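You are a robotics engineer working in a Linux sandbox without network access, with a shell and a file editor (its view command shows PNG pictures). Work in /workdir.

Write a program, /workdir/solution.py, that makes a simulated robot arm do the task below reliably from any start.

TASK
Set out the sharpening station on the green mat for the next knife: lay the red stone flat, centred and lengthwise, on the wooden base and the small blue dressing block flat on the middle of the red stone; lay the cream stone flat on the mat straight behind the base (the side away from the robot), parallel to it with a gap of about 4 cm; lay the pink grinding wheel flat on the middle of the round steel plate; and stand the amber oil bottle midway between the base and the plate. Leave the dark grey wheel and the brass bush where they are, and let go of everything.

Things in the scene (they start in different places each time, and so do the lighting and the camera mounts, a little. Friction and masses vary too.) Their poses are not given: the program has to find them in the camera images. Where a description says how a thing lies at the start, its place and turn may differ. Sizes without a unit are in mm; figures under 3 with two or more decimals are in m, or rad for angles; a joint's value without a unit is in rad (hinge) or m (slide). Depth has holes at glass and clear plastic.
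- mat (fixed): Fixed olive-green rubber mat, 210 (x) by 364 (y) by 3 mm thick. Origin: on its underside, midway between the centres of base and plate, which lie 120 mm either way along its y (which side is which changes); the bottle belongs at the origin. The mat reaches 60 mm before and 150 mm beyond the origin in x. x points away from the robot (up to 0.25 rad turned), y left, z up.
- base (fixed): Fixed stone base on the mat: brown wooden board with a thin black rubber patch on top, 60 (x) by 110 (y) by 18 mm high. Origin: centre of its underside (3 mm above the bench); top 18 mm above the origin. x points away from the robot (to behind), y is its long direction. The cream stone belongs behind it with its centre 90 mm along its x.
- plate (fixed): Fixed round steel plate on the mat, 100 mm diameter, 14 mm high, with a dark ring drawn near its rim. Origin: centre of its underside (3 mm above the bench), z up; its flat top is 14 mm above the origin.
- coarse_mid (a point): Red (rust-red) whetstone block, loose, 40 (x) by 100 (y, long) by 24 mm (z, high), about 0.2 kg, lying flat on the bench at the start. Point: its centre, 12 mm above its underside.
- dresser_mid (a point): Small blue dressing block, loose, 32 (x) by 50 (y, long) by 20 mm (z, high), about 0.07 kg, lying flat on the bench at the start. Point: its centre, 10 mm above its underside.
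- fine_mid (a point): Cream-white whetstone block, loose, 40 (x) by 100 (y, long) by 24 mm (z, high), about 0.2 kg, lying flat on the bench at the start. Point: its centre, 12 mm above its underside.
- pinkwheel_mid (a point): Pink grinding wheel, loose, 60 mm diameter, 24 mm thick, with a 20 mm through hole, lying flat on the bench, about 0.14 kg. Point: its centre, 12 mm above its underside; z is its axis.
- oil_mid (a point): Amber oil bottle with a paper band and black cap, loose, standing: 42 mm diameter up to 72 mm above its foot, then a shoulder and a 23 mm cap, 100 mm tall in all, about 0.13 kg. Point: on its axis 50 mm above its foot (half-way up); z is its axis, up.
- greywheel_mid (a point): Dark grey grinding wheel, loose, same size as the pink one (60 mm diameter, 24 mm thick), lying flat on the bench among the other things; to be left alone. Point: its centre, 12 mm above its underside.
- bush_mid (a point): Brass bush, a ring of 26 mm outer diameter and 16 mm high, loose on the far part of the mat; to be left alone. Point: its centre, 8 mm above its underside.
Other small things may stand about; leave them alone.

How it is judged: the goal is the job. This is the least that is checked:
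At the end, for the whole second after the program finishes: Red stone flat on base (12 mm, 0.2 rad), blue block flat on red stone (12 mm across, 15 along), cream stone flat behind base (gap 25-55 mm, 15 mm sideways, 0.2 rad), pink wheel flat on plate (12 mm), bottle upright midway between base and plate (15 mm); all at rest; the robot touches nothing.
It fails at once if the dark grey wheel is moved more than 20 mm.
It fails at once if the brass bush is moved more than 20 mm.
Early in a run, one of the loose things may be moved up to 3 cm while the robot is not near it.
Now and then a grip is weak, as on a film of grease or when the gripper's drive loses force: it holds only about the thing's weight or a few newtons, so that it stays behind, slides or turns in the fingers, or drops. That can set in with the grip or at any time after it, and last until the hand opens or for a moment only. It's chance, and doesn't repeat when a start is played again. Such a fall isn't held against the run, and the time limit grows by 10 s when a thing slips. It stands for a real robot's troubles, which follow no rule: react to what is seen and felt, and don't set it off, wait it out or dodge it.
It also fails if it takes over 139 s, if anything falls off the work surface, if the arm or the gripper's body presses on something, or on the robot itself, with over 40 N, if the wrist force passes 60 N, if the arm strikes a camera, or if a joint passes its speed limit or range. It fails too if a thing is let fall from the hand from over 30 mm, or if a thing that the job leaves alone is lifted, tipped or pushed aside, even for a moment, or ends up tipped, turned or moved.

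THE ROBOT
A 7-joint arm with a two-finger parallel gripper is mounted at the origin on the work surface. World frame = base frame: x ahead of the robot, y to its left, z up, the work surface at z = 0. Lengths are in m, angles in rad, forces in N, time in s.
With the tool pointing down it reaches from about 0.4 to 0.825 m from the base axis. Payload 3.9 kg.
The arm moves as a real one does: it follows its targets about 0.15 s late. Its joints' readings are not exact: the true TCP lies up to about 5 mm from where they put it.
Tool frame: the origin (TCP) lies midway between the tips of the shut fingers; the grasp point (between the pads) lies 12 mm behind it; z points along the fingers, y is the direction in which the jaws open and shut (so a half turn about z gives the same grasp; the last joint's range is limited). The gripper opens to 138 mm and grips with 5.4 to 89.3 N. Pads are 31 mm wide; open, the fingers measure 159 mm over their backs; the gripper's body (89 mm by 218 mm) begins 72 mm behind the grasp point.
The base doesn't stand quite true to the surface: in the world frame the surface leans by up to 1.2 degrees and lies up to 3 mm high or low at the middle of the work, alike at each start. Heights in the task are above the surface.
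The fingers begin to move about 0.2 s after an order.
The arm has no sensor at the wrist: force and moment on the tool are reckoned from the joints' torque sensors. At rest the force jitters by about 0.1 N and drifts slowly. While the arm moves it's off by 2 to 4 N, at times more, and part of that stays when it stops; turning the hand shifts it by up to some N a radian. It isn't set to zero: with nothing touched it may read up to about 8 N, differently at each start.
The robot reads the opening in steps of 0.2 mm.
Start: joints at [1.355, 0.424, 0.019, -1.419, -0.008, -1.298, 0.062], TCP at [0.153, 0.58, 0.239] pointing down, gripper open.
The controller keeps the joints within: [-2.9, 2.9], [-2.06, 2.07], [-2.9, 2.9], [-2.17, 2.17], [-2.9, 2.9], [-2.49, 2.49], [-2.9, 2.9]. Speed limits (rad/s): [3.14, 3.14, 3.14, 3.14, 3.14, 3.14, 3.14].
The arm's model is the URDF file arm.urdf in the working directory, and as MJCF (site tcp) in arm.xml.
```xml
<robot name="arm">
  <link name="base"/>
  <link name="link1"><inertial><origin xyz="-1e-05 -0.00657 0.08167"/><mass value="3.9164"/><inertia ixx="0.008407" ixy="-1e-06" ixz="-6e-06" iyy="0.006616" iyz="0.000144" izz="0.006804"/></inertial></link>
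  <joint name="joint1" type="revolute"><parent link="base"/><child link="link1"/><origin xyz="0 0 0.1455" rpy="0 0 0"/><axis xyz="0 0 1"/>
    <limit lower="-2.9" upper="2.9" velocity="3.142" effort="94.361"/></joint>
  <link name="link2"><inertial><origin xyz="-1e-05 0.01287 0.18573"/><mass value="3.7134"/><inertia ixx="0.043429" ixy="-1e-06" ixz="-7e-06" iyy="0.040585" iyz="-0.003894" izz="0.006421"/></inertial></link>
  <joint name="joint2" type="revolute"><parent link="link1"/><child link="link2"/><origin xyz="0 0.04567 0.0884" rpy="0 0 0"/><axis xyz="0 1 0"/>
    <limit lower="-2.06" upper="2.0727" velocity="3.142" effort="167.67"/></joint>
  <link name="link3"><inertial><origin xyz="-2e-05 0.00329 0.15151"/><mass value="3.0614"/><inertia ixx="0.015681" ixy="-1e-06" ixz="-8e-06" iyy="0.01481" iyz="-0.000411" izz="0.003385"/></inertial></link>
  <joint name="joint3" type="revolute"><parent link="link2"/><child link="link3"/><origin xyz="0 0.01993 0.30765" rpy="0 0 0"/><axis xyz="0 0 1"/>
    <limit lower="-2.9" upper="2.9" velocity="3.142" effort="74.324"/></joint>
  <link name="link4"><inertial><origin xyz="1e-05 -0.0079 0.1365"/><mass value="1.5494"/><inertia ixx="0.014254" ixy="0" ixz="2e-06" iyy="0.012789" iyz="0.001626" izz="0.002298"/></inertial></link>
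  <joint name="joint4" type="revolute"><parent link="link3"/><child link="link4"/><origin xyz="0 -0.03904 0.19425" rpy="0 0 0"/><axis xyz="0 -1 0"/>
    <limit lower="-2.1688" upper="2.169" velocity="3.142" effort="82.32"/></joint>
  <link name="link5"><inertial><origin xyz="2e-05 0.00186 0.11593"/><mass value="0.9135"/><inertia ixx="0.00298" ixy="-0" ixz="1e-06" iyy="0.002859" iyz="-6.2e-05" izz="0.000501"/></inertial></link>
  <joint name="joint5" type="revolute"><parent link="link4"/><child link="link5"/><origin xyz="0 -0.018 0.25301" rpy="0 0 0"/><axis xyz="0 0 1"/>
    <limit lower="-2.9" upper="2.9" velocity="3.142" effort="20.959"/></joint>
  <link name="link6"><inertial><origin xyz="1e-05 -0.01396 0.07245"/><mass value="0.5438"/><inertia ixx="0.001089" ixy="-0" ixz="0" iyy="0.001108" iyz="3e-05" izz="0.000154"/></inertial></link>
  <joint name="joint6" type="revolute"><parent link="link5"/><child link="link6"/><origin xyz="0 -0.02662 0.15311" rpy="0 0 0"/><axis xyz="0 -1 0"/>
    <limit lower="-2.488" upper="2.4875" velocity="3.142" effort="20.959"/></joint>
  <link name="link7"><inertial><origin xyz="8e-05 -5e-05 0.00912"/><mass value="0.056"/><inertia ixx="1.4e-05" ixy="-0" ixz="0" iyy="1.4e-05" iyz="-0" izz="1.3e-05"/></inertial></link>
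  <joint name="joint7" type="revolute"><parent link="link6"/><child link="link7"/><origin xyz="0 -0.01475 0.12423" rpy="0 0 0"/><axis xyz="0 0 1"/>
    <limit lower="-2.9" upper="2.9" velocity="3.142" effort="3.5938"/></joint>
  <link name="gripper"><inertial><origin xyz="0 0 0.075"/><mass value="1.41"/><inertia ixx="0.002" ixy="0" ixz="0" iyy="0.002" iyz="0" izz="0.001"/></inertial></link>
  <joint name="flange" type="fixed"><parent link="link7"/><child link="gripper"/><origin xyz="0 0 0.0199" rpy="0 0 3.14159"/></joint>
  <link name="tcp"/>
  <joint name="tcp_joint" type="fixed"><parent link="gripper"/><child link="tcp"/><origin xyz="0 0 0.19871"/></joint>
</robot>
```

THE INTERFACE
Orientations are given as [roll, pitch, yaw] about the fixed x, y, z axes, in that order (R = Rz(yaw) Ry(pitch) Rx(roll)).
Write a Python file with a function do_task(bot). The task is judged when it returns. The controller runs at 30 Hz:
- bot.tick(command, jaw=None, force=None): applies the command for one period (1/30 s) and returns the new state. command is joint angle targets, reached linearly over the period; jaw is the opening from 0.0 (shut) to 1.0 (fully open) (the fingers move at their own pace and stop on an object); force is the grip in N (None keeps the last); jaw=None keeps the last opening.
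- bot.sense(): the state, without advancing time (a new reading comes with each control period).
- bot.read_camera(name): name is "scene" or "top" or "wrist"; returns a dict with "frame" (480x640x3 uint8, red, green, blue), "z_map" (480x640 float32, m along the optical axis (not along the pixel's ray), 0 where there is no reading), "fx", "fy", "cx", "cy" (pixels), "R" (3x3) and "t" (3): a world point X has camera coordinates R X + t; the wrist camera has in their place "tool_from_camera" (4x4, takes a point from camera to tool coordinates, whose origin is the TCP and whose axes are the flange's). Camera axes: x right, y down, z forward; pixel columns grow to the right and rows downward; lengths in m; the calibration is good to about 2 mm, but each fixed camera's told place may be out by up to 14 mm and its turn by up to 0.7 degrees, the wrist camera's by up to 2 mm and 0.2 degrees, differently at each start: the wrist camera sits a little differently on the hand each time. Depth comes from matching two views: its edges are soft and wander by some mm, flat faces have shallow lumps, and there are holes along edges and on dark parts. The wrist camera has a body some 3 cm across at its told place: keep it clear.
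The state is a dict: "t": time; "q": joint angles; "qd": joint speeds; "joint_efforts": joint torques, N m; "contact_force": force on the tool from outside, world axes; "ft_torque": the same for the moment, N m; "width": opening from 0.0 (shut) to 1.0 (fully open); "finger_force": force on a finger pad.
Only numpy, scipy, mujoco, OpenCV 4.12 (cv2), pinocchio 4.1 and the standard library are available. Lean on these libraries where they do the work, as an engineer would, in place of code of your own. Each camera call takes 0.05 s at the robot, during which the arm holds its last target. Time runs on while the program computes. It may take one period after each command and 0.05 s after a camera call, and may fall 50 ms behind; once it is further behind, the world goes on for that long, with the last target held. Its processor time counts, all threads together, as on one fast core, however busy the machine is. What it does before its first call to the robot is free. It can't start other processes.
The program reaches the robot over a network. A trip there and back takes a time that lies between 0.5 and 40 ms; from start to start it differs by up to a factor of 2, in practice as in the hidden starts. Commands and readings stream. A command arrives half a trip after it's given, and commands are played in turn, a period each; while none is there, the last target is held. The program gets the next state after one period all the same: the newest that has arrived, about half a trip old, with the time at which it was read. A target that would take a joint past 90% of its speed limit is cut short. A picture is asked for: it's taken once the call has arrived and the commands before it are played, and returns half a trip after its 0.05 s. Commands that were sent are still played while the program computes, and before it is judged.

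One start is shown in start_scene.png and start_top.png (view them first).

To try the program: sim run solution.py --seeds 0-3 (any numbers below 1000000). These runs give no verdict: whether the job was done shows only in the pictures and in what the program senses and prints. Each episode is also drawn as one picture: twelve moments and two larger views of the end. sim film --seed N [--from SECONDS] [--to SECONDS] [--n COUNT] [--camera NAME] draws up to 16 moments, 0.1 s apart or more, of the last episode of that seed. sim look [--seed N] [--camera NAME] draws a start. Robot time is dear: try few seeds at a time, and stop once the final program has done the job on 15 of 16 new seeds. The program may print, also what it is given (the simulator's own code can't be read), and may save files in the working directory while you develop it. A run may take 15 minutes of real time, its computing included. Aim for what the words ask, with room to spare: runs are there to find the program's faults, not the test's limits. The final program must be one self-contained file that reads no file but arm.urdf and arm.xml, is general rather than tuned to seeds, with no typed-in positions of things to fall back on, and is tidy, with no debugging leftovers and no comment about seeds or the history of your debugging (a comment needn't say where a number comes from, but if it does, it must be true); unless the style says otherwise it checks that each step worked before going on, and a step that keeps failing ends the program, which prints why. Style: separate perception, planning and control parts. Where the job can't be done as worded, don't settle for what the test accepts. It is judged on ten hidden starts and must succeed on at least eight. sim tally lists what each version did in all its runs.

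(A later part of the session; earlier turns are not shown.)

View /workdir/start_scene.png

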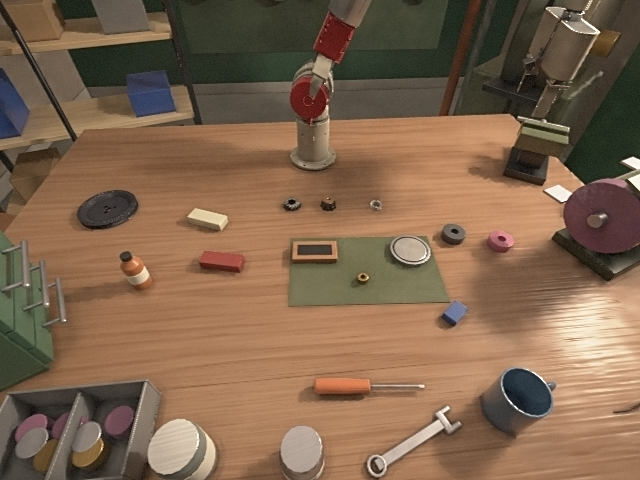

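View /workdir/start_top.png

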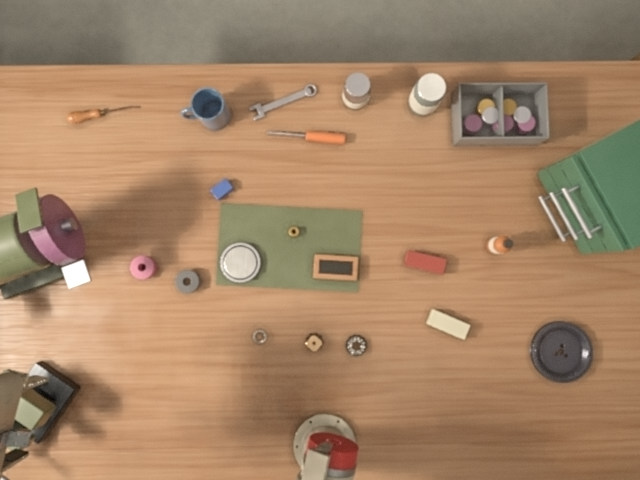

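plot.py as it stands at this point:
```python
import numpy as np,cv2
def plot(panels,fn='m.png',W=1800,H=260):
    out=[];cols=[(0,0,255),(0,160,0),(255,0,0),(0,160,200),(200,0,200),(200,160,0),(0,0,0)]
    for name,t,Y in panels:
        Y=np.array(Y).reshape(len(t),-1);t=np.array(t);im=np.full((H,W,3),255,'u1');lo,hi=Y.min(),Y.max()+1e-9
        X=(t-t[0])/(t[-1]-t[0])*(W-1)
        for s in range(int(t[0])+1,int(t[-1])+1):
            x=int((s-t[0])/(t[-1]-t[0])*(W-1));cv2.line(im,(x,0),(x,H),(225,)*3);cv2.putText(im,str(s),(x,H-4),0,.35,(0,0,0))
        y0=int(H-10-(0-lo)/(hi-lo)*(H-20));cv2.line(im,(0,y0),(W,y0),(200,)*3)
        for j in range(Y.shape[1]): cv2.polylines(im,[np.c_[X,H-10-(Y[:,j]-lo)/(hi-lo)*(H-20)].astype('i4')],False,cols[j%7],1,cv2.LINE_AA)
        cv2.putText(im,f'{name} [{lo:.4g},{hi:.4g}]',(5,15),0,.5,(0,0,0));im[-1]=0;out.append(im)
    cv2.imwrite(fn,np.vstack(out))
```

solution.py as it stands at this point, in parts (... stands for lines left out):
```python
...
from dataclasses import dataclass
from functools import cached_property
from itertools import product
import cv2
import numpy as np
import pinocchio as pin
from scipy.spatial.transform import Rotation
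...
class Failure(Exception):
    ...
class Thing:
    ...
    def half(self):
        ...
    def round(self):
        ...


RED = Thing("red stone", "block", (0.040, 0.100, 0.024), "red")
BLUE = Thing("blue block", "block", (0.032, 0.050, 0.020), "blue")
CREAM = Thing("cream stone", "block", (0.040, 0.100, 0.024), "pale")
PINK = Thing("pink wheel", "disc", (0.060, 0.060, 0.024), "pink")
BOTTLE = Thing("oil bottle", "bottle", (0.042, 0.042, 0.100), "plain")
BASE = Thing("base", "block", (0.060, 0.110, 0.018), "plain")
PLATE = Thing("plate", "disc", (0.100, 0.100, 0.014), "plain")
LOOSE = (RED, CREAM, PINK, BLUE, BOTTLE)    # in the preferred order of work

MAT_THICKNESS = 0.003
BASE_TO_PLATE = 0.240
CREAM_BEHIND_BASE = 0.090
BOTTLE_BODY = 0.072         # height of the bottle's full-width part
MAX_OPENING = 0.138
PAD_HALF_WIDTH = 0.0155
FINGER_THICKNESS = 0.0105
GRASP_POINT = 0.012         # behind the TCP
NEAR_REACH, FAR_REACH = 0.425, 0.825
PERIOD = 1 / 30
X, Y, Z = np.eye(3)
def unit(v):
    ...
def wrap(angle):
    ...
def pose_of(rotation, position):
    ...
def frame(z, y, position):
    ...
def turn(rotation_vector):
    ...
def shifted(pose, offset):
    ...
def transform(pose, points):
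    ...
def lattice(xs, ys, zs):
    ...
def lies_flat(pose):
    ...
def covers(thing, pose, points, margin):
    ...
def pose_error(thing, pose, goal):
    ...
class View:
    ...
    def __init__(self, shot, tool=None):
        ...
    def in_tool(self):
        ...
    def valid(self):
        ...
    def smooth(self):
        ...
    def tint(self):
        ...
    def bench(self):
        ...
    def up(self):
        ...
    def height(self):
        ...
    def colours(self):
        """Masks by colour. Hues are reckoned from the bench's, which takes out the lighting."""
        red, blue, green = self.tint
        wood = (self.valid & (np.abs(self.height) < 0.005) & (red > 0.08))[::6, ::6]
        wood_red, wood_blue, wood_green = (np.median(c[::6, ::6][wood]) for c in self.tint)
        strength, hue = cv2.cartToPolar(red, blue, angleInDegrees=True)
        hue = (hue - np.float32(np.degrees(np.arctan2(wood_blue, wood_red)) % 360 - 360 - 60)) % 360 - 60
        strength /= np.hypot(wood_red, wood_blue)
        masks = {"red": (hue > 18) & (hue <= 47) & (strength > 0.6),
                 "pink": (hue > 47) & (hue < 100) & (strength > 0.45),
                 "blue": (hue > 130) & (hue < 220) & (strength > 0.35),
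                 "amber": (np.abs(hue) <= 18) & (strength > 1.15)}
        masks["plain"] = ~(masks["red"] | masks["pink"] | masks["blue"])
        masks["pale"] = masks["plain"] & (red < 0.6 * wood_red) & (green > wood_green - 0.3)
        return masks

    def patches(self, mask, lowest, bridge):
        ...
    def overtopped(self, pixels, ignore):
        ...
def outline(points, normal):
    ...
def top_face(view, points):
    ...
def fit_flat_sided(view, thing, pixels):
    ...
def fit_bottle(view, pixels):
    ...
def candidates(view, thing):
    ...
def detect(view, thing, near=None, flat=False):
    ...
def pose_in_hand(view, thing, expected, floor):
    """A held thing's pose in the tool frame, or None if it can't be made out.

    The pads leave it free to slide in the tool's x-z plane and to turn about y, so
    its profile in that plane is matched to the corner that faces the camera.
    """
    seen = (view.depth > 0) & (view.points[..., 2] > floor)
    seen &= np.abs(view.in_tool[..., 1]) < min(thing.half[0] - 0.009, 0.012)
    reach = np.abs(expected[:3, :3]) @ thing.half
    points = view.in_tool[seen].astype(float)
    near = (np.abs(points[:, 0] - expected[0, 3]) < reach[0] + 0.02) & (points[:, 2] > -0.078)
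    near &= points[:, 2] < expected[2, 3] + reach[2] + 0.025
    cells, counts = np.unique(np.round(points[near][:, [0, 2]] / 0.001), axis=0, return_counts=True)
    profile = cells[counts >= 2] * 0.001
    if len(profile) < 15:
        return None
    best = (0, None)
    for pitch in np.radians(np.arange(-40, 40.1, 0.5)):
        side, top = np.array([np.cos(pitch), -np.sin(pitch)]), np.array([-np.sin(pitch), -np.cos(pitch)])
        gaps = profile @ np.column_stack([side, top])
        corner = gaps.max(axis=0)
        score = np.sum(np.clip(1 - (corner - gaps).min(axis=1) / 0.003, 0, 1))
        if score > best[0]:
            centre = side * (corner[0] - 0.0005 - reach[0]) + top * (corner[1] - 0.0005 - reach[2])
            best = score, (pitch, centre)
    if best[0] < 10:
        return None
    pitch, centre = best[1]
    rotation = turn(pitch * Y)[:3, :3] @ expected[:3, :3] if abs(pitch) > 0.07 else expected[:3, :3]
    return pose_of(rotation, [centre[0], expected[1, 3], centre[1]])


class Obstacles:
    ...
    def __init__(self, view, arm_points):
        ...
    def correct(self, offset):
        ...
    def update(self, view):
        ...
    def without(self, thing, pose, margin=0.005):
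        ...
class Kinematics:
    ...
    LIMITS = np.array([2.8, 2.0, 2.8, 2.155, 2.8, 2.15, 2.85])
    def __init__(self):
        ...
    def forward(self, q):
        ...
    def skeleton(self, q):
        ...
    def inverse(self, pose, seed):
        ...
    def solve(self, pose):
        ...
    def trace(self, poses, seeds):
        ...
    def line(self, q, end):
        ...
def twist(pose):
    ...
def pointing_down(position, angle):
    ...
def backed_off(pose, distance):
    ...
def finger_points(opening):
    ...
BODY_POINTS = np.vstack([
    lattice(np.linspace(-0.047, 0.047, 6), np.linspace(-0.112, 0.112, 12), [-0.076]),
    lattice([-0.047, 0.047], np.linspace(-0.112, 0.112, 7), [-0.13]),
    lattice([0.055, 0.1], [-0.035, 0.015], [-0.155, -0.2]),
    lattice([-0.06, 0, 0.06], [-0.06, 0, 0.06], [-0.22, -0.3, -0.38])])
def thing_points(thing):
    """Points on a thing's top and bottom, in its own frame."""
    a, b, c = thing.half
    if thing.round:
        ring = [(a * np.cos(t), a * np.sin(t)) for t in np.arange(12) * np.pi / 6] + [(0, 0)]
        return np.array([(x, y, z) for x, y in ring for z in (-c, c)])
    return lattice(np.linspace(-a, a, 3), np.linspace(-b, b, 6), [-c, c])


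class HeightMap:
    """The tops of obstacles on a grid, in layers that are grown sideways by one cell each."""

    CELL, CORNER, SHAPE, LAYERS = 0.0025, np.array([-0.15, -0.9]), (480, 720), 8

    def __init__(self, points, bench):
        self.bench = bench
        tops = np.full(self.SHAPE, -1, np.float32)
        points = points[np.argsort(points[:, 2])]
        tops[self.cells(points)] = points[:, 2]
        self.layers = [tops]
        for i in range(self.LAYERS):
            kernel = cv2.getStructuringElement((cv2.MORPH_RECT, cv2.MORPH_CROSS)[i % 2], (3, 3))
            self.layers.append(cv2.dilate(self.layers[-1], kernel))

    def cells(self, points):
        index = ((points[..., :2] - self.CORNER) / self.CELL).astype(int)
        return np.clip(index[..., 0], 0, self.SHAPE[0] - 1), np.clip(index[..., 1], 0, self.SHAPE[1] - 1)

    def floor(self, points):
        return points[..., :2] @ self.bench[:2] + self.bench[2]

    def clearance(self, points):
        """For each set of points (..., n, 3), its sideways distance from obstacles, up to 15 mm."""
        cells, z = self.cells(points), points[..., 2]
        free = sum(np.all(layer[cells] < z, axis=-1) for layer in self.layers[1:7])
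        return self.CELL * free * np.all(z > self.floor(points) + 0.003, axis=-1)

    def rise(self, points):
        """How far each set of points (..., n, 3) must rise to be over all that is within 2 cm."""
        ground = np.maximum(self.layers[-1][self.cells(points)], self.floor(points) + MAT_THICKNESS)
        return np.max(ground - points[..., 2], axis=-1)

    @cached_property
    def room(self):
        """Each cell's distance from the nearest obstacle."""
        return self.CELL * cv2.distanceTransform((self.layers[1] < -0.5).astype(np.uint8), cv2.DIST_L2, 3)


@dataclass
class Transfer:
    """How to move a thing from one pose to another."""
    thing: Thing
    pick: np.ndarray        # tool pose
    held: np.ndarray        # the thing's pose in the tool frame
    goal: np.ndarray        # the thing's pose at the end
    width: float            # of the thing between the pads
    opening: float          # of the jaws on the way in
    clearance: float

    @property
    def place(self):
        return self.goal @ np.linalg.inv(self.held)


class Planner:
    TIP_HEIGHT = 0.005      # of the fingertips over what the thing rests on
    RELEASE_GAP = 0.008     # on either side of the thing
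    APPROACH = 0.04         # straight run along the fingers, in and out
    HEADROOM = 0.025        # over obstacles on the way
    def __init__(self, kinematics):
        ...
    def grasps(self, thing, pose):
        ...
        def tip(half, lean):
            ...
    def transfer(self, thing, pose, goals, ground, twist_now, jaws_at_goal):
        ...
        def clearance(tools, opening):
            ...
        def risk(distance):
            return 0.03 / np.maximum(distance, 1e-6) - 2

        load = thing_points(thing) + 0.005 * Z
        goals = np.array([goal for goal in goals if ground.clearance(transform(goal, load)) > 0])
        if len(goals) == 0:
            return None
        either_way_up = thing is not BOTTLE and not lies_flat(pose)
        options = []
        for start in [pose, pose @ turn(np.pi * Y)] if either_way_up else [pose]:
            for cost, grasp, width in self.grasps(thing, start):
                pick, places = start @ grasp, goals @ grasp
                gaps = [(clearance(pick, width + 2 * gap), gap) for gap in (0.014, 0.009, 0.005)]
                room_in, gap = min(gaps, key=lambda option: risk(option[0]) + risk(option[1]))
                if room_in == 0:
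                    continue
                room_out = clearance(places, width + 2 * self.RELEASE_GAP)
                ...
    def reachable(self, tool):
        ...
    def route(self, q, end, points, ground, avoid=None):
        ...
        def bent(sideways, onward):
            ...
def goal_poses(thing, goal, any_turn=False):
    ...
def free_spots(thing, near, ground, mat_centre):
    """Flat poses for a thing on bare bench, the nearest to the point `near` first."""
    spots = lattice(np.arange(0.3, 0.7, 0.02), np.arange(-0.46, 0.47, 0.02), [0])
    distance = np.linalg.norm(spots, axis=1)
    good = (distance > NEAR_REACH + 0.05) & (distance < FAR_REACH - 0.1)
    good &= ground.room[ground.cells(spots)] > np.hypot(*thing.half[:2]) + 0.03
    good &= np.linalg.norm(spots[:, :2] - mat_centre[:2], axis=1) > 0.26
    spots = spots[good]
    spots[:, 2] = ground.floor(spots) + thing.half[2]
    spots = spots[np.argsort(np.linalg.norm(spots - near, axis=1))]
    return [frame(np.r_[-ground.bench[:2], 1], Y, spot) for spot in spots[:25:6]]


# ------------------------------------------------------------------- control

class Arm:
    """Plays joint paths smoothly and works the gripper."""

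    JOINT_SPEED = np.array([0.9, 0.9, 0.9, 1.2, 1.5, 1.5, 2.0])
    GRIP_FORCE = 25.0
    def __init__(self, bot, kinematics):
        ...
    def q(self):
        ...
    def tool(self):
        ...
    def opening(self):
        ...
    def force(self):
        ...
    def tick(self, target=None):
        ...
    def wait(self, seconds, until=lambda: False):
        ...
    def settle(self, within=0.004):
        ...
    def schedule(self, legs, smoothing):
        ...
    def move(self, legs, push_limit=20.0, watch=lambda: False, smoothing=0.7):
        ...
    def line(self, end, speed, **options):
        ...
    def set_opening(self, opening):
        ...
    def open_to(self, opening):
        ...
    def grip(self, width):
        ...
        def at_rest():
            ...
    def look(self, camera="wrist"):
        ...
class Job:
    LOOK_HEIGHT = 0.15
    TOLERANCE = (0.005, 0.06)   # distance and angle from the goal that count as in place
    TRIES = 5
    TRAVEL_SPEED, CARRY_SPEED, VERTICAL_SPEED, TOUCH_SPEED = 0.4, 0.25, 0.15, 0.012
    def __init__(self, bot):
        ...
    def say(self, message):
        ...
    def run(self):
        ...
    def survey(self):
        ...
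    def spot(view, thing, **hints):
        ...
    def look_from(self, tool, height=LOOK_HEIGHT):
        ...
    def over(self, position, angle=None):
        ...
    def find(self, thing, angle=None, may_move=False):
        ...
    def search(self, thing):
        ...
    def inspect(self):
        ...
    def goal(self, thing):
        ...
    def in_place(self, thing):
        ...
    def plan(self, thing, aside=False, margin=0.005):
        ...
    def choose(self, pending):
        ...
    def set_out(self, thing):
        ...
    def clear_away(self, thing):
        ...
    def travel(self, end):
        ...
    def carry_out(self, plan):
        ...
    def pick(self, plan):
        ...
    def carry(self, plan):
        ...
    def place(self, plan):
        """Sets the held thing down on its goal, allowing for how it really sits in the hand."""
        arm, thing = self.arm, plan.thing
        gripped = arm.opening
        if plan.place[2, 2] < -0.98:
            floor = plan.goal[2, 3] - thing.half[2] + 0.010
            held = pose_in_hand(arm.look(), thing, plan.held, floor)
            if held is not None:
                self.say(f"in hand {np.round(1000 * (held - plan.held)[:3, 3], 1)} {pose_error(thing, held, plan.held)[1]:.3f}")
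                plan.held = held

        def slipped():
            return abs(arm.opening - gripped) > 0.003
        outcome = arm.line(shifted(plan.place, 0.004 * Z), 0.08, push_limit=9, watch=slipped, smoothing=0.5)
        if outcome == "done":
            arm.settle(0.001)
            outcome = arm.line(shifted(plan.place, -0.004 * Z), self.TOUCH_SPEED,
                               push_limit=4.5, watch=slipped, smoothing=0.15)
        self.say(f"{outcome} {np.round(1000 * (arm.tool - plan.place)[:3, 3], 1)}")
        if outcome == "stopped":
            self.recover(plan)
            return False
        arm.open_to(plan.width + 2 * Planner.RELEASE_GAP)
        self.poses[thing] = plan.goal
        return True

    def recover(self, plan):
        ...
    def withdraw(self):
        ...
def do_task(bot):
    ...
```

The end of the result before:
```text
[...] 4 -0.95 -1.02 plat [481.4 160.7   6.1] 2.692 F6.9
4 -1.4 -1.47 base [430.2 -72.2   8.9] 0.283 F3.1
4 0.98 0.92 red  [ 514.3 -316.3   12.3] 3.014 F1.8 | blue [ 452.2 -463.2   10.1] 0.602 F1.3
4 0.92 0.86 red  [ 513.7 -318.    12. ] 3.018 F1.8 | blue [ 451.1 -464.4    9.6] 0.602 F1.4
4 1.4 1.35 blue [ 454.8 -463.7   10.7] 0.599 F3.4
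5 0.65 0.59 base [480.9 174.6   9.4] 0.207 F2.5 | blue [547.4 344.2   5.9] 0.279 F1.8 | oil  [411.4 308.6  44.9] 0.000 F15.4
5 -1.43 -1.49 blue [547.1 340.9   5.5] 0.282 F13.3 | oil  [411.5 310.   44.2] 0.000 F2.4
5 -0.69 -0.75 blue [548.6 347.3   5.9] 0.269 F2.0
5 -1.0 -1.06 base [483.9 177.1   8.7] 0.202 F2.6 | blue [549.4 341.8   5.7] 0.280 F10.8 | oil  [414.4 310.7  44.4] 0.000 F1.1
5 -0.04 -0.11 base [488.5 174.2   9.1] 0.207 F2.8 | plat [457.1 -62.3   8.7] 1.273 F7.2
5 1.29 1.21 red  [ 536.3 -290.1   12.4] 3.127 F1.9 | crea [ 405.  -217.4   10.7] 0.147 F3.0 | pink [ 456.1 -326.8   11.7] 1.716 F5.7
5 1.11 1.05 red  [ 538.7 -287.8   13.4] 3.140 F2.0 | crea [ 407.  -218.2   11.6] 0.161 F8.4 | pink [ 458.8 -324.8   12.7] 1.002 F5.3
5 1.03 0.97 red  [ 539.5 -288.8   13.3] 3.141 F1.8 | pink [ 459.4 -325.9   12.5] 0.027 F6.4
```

```bash
cd /workdir; python - <<'E'
s=open('solution.py').read()
s=s.replace('''(0.060, 0.110, 0.018), "plain")''','''(0.060, 0.110, 0.018), "dull")''')
s=s.replace('''        return masks
''','''        masks["dull"] = masks["plain"] & ~masks["pale"]
        return masks
''')
open('solution.py','w').write(s)
E
cat > tail.py <<'E'

# ---- development wrapper: logs what the program senses
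import pickle, time as _time, traceback
class _Spy:
    def __init__(s,bot): s.bot=bot; s.log=[]; s.shots=[]
    def tick(s,q,jaw=None,force=None):
        st=s.bot.tick(q,jaw=jaw,force=force); s.log.append((np.array(q),jaw,st)); return st
    def sense(s): return s.bot.sense()
    def read_camera(s,n):
        c=s.bot.read_camera(n); s.shots.append((n,c,s.bot.sense())); return c
def do_task(bot):
    spy=_Spy(bot); job=Job(spy)
    try:
        try: (globals().get('scenario') or Job.run)(job)
        except Failure as f: job.say(f"giving up: {f}")
        except Exception: print(traceback.format_exc())
        spy.read_camera('top')
    finally:
        n=f'data/run{_time.time_ns()}.pkl'; pickle.dump({'log':spy.log,'shots':spy.shots,'poses':{t.name:p for t,p in job.poses.items()}},open(n,'wb')); print(n)
E
cat > go.sh <<'E'
#!/bin/bash
cat solution.py $2 tail.py > dev.py; sim run dev.py --seeds $1 | tee run.log | grep -v "data/run"
python - <<'P'
import re,os
for blk in re.split(r'(?m)^(?=seed \d+:)',open('run.log').read()):
    m=re.match(r'seed (\d+):',blk);f=re.search(r'data/run\d+\.pkl',blk)
    if m and f: os.rename(f[0],f'data/r{m[1]}.pkl')
P
E
chmod +x go.sh; time ./go.sh 4
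```

```text
seed 4: ran (82.84 s, 0.71 s of it while the program computed)
  peaks (forces smoothed over 0.04 s; joint_speed as a share of its limit): {'wrist_N': 53.92, 'joint_speed': 0.63}
  printed:
      13.9 s  in hand [ -2.5   0.  -57.5] 0.000
      14.8 s  touched [ 1.2 -1.2 55.6]
      17.9 s  the pink wheel is in place, within 3.1 mm and 0.001 rad
      27.0 s  in hand [ -7.5   0.  -13.9] 0.000
      28.1 s  touched [ 0.4 -0.7 11.2]
      35.9 s  in hand [ -1.5   0.  -11.5] 0.000
      36.8 s  touched [ 0.6 -1.  10.9]
      39.8 s  the oil bottle is in place, within 1.2 mm and 0.001 rad
      49.8 s  in hand [  4.4   0.  -46.2] 0.087
      50.6 s  touched [ 1.1  0.5 55.9]
      53.8 s  the cream stone is in place, within 2.3 mm and 0.013 rad
      62.4 s  in hand [ -1.5   0.  -54.5] 0.000
      63.2 s  touched [-0.4 -0.6 52. ]
      65.8 s  the red stone is in place, within 1.0 mm and 0.010 rad
      75.7 s  in hand [ -5.4   0.  -58.5] 0.079
      76.5 s  touched [ 1.   0.6 57.4]
      79.5 s  the blue block is in place, within 1.4 mm and 0.023 rad
      81.3 s  the station is set out
seed 4 drawn, picture: /workdir/pics/film_16_4.png
1 run

real	1m34.683s
user	0m0.051s
sys	0m0.014s
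```

```bash
cd /workdir; cat > t_hand.py <<'E'
import pickle,sys
from solution import *
K=Kinematics();out=[]
for seed in sys.argv[1:]:
  d=pickle.load(open(f'data/r{seed}.pkl','rb'))
  for n,c,st in d['shots']:
    if n=='wrist' and st['finger_force']>1:
        v=View(c,K.forward(np.array(st['q'])));im=np.full((360,320,3),255,'u1')
        k=(v.depth>0)&(abs(v.in_tool[...,1])<0.011)
        for p,sm in zip(v.in_tool[k],v.smooth[k]): cv2.circle(im,(int(140+p[0]*2200),int(220+p[2]*2200)),0,(0,0,0) if sm else (0,0,255),-1)
        cv2.drawMarker(im,(140,220),(255,0,0));cv2.putText(im,f"{st['t']:.1f}",(5,20),0,.5,(0,0,0))
        out.append(np.vstack([c['frame'][60:400,180:500,::-1],im]))
while len(out)%6: out.append(out[0]*0)
cv2.imwrite('m.png',np.vstack([np.hstack(out[i:i+6]) for i in range(0,len(out),6)]))
E
python t_hand.py 4
cat > t_log.py <<'E'
import pickle,sys
from solution import *
from plot import plot
K=Kinematics();L=pickle.load(open(f'data/r{sys.argv[1]}.pkl','rb'))['log']
L=[l for l in L if float(sys.argv[2])<l[2]['t']<float(sys.argv[3])]
t=np.array([l[2]['t'] for l in L]);C=np.array([K.forward(l[0])[:3,3] for l in L]);A=np.array([K.forward(np.array(l[2]['q']))[:3,3] for l in L])
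Cd=np.array([np.interp(t-0.17,t,C[:,j]) for j in range(3)]).T
plot([('z',t,np.c_[C[:,2],A[:,2]]),('speed',t,np.gradient(A,t+np.arange(len(t))*1e-6,axis=0).clip(-.5,.5)),('err',t,A-Cd),('F',t,[l[2]['contact_force'] for l in L]),('w',t,[[l[1]*138,l[2]['width']*138] for l in L]),('ff',t,[l[2]['finger_force'] for l in L])],'m2.png',H=200)
E
python t_log.py 4 0 42
```

View /workdir/m.png

View /workdir/m2.png

View /workdir/pics/film_16_4.png

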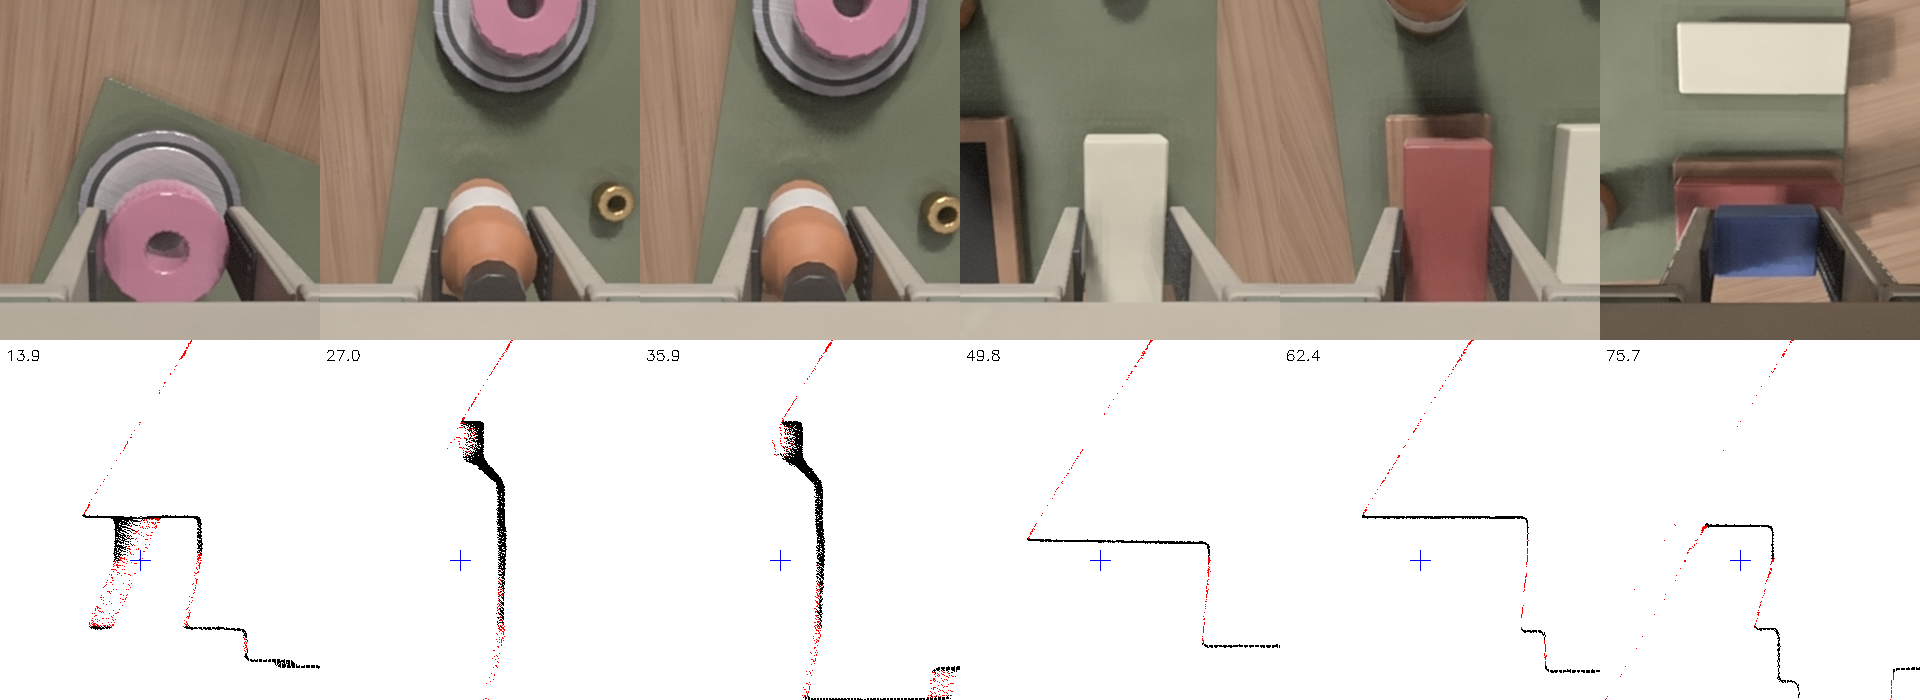

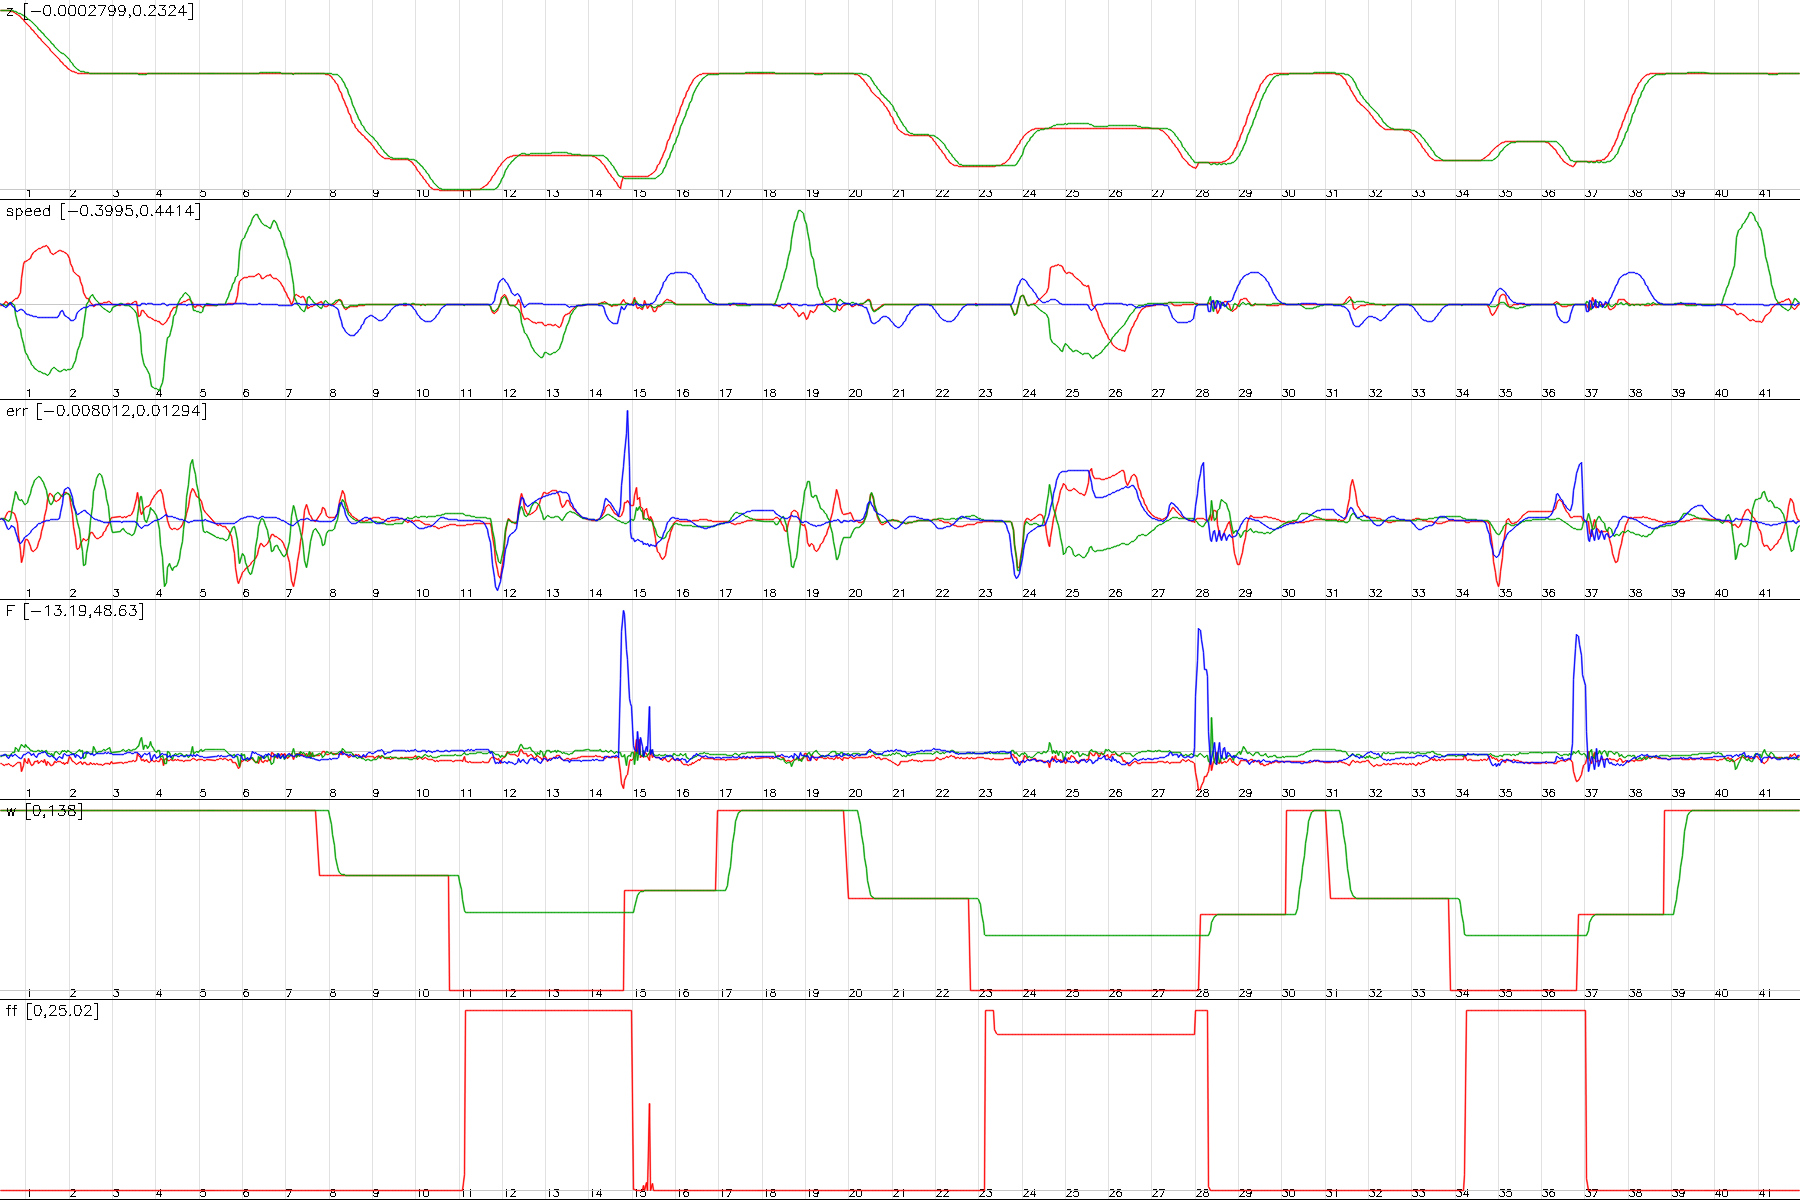

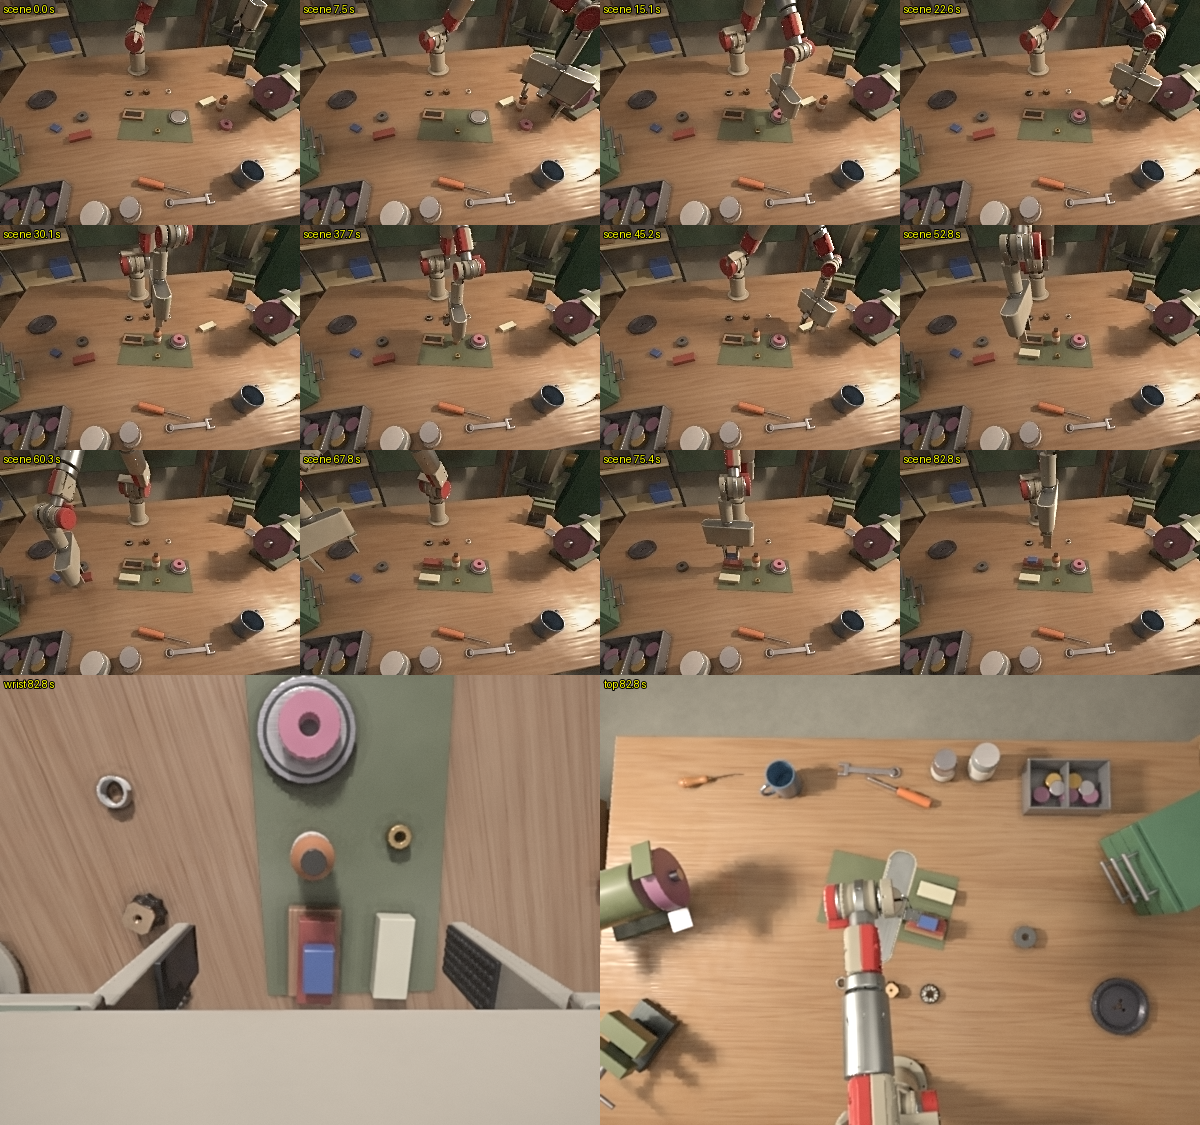

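```bash
cd /workdir; python t_log.py 4 42 66
python - <<'E'
s=open('solution.py').read()
s=s.replace("seen = (view.depth > 0) & (view.points[..., 2] > floor)","seen = (view.depth > 0) & view.smooth & (view.points[..., 2] > floor)")
s=s.replace('''    near = (np.abs(points[:, 0] - expected[0, 3]) < reach[0] + 0.02) & (points[:, 2] > -0.078)
    near &= points[:, 2] < expected[2, 3] + reach[2] + 0.025
''','''    near = np.abs(points[:, 0] - expected[0, 3]) < reach[0] + 0.02
    near &= (points[:, 2] > -0.072) & (points[:, 2] < expected[2, 3] + reach[2] + 0.025)
''')
s=s.replace('''            centre = side * (corner[0] - 0.0005 - reach[0]) + top * (corner[1] - 0.0005 - reach[2])
''','''            centre = side * (corner[0] - reach[0]) + top * (corner[1] - 0.0005 - reach[2])
''')
s=s.replace('''    rotation = turn(pitch * Y)[:3, :3] @ expected[:3, :3] if abs(pitch) > 0.07 else expected[:3, :3]
    return pose_of(rotation, [centre[0], expected[1, 3], centre[1]])
''','''    # Small turns and slides along x are within what soft depth edges can fake.
    rotation = turn(pitch * Y)[:3, :3] @ expected[:3, :3] if abs(pitch) > 0.05 else expected[:3, :3]
    x = centre[0] if abs(centre[0] - expected[0, 3]) > 0.004 else expected[0, 3]
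    return pose_of(rotation, [x, expected[1, 3], centre[1]])
''')
s=s.replace("return self.CELL * free * np.all(z > self.floor(points) + 0.003, axis=-1)","return self.CELL * free")
s=s.replace('''                if room_in == 0:
                    continue
''','''                tips = transform(pick, finger_points(width + 2 * gap))
                if room_in == 0 or (pick[2, 2] > -0.998 and np.any(tips[:, 2] < ground.floor(tips) + 0.003)):
                    continue
''')
s=s.replace("RELEASE_GAP = 0.008 ","RELEASE_GAP = 0.012 ").replace("GRIP_FORCE = 25.0","GRIP_FORCE = 18.0").replace("0.004 * Z), 0.08, push_limit=9","0.004 * Z), 0.06, push_limit=9")
open('solution.py','w').write(s)
E
cat > t_h2.py <<'E'
import pickle
from solution import *
K=Kinematics();d=pickle.load(open('data/r4.pkl','rb'))
sh=[(c,st) for n,c,st in d['shots'] if n=='wrist' and st['finger_force']>1]
for (c,st),th,jaw in zip(sh,(PINK,BOTTLE,BOTTLE,CREAM,RED,BLUE),(X,X,X,X,X,Y)):
    v=View(c,K.forward(np.array(st['q'])));e=np.linalg.inv(frame(-Z,jaw,max(-0.012,-th.half[2]+0.005)*Z))
    h=pose_in_hand(v,th,e,d['poses'][th.name][2,3]-th.half[2]+0.01);print(th.name,(h-e)[:3,3].round(4),pose_error(th,h,e))
E
python t_h2.py
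```

View /workdir/m2.png

```text
pink wheel [ 0.      0.     -0.0011] (np.float64(0.0010948521977287495), np.float64(0.0))
oil bottle [ 0.      0.     -0.0015] (np.float64(0.0014999999999999979), np.float64(0.0))
oil bottle [ 0.      0.     -0.0005] (np.float64(0.000499999999999997), np.float64(0.0))
cream stone [0.   0.   0.01] (np.float64(0.010011502436751389), np.float64(0.0))
red stone [ 0.      0.     -0.0013] (np.float64(0.0013356650113309056), np.float64(0.0))
blue block [ 0.     0.    -0.001] (np.float64(0.0009989535594562282), np.float64(0.0))
```

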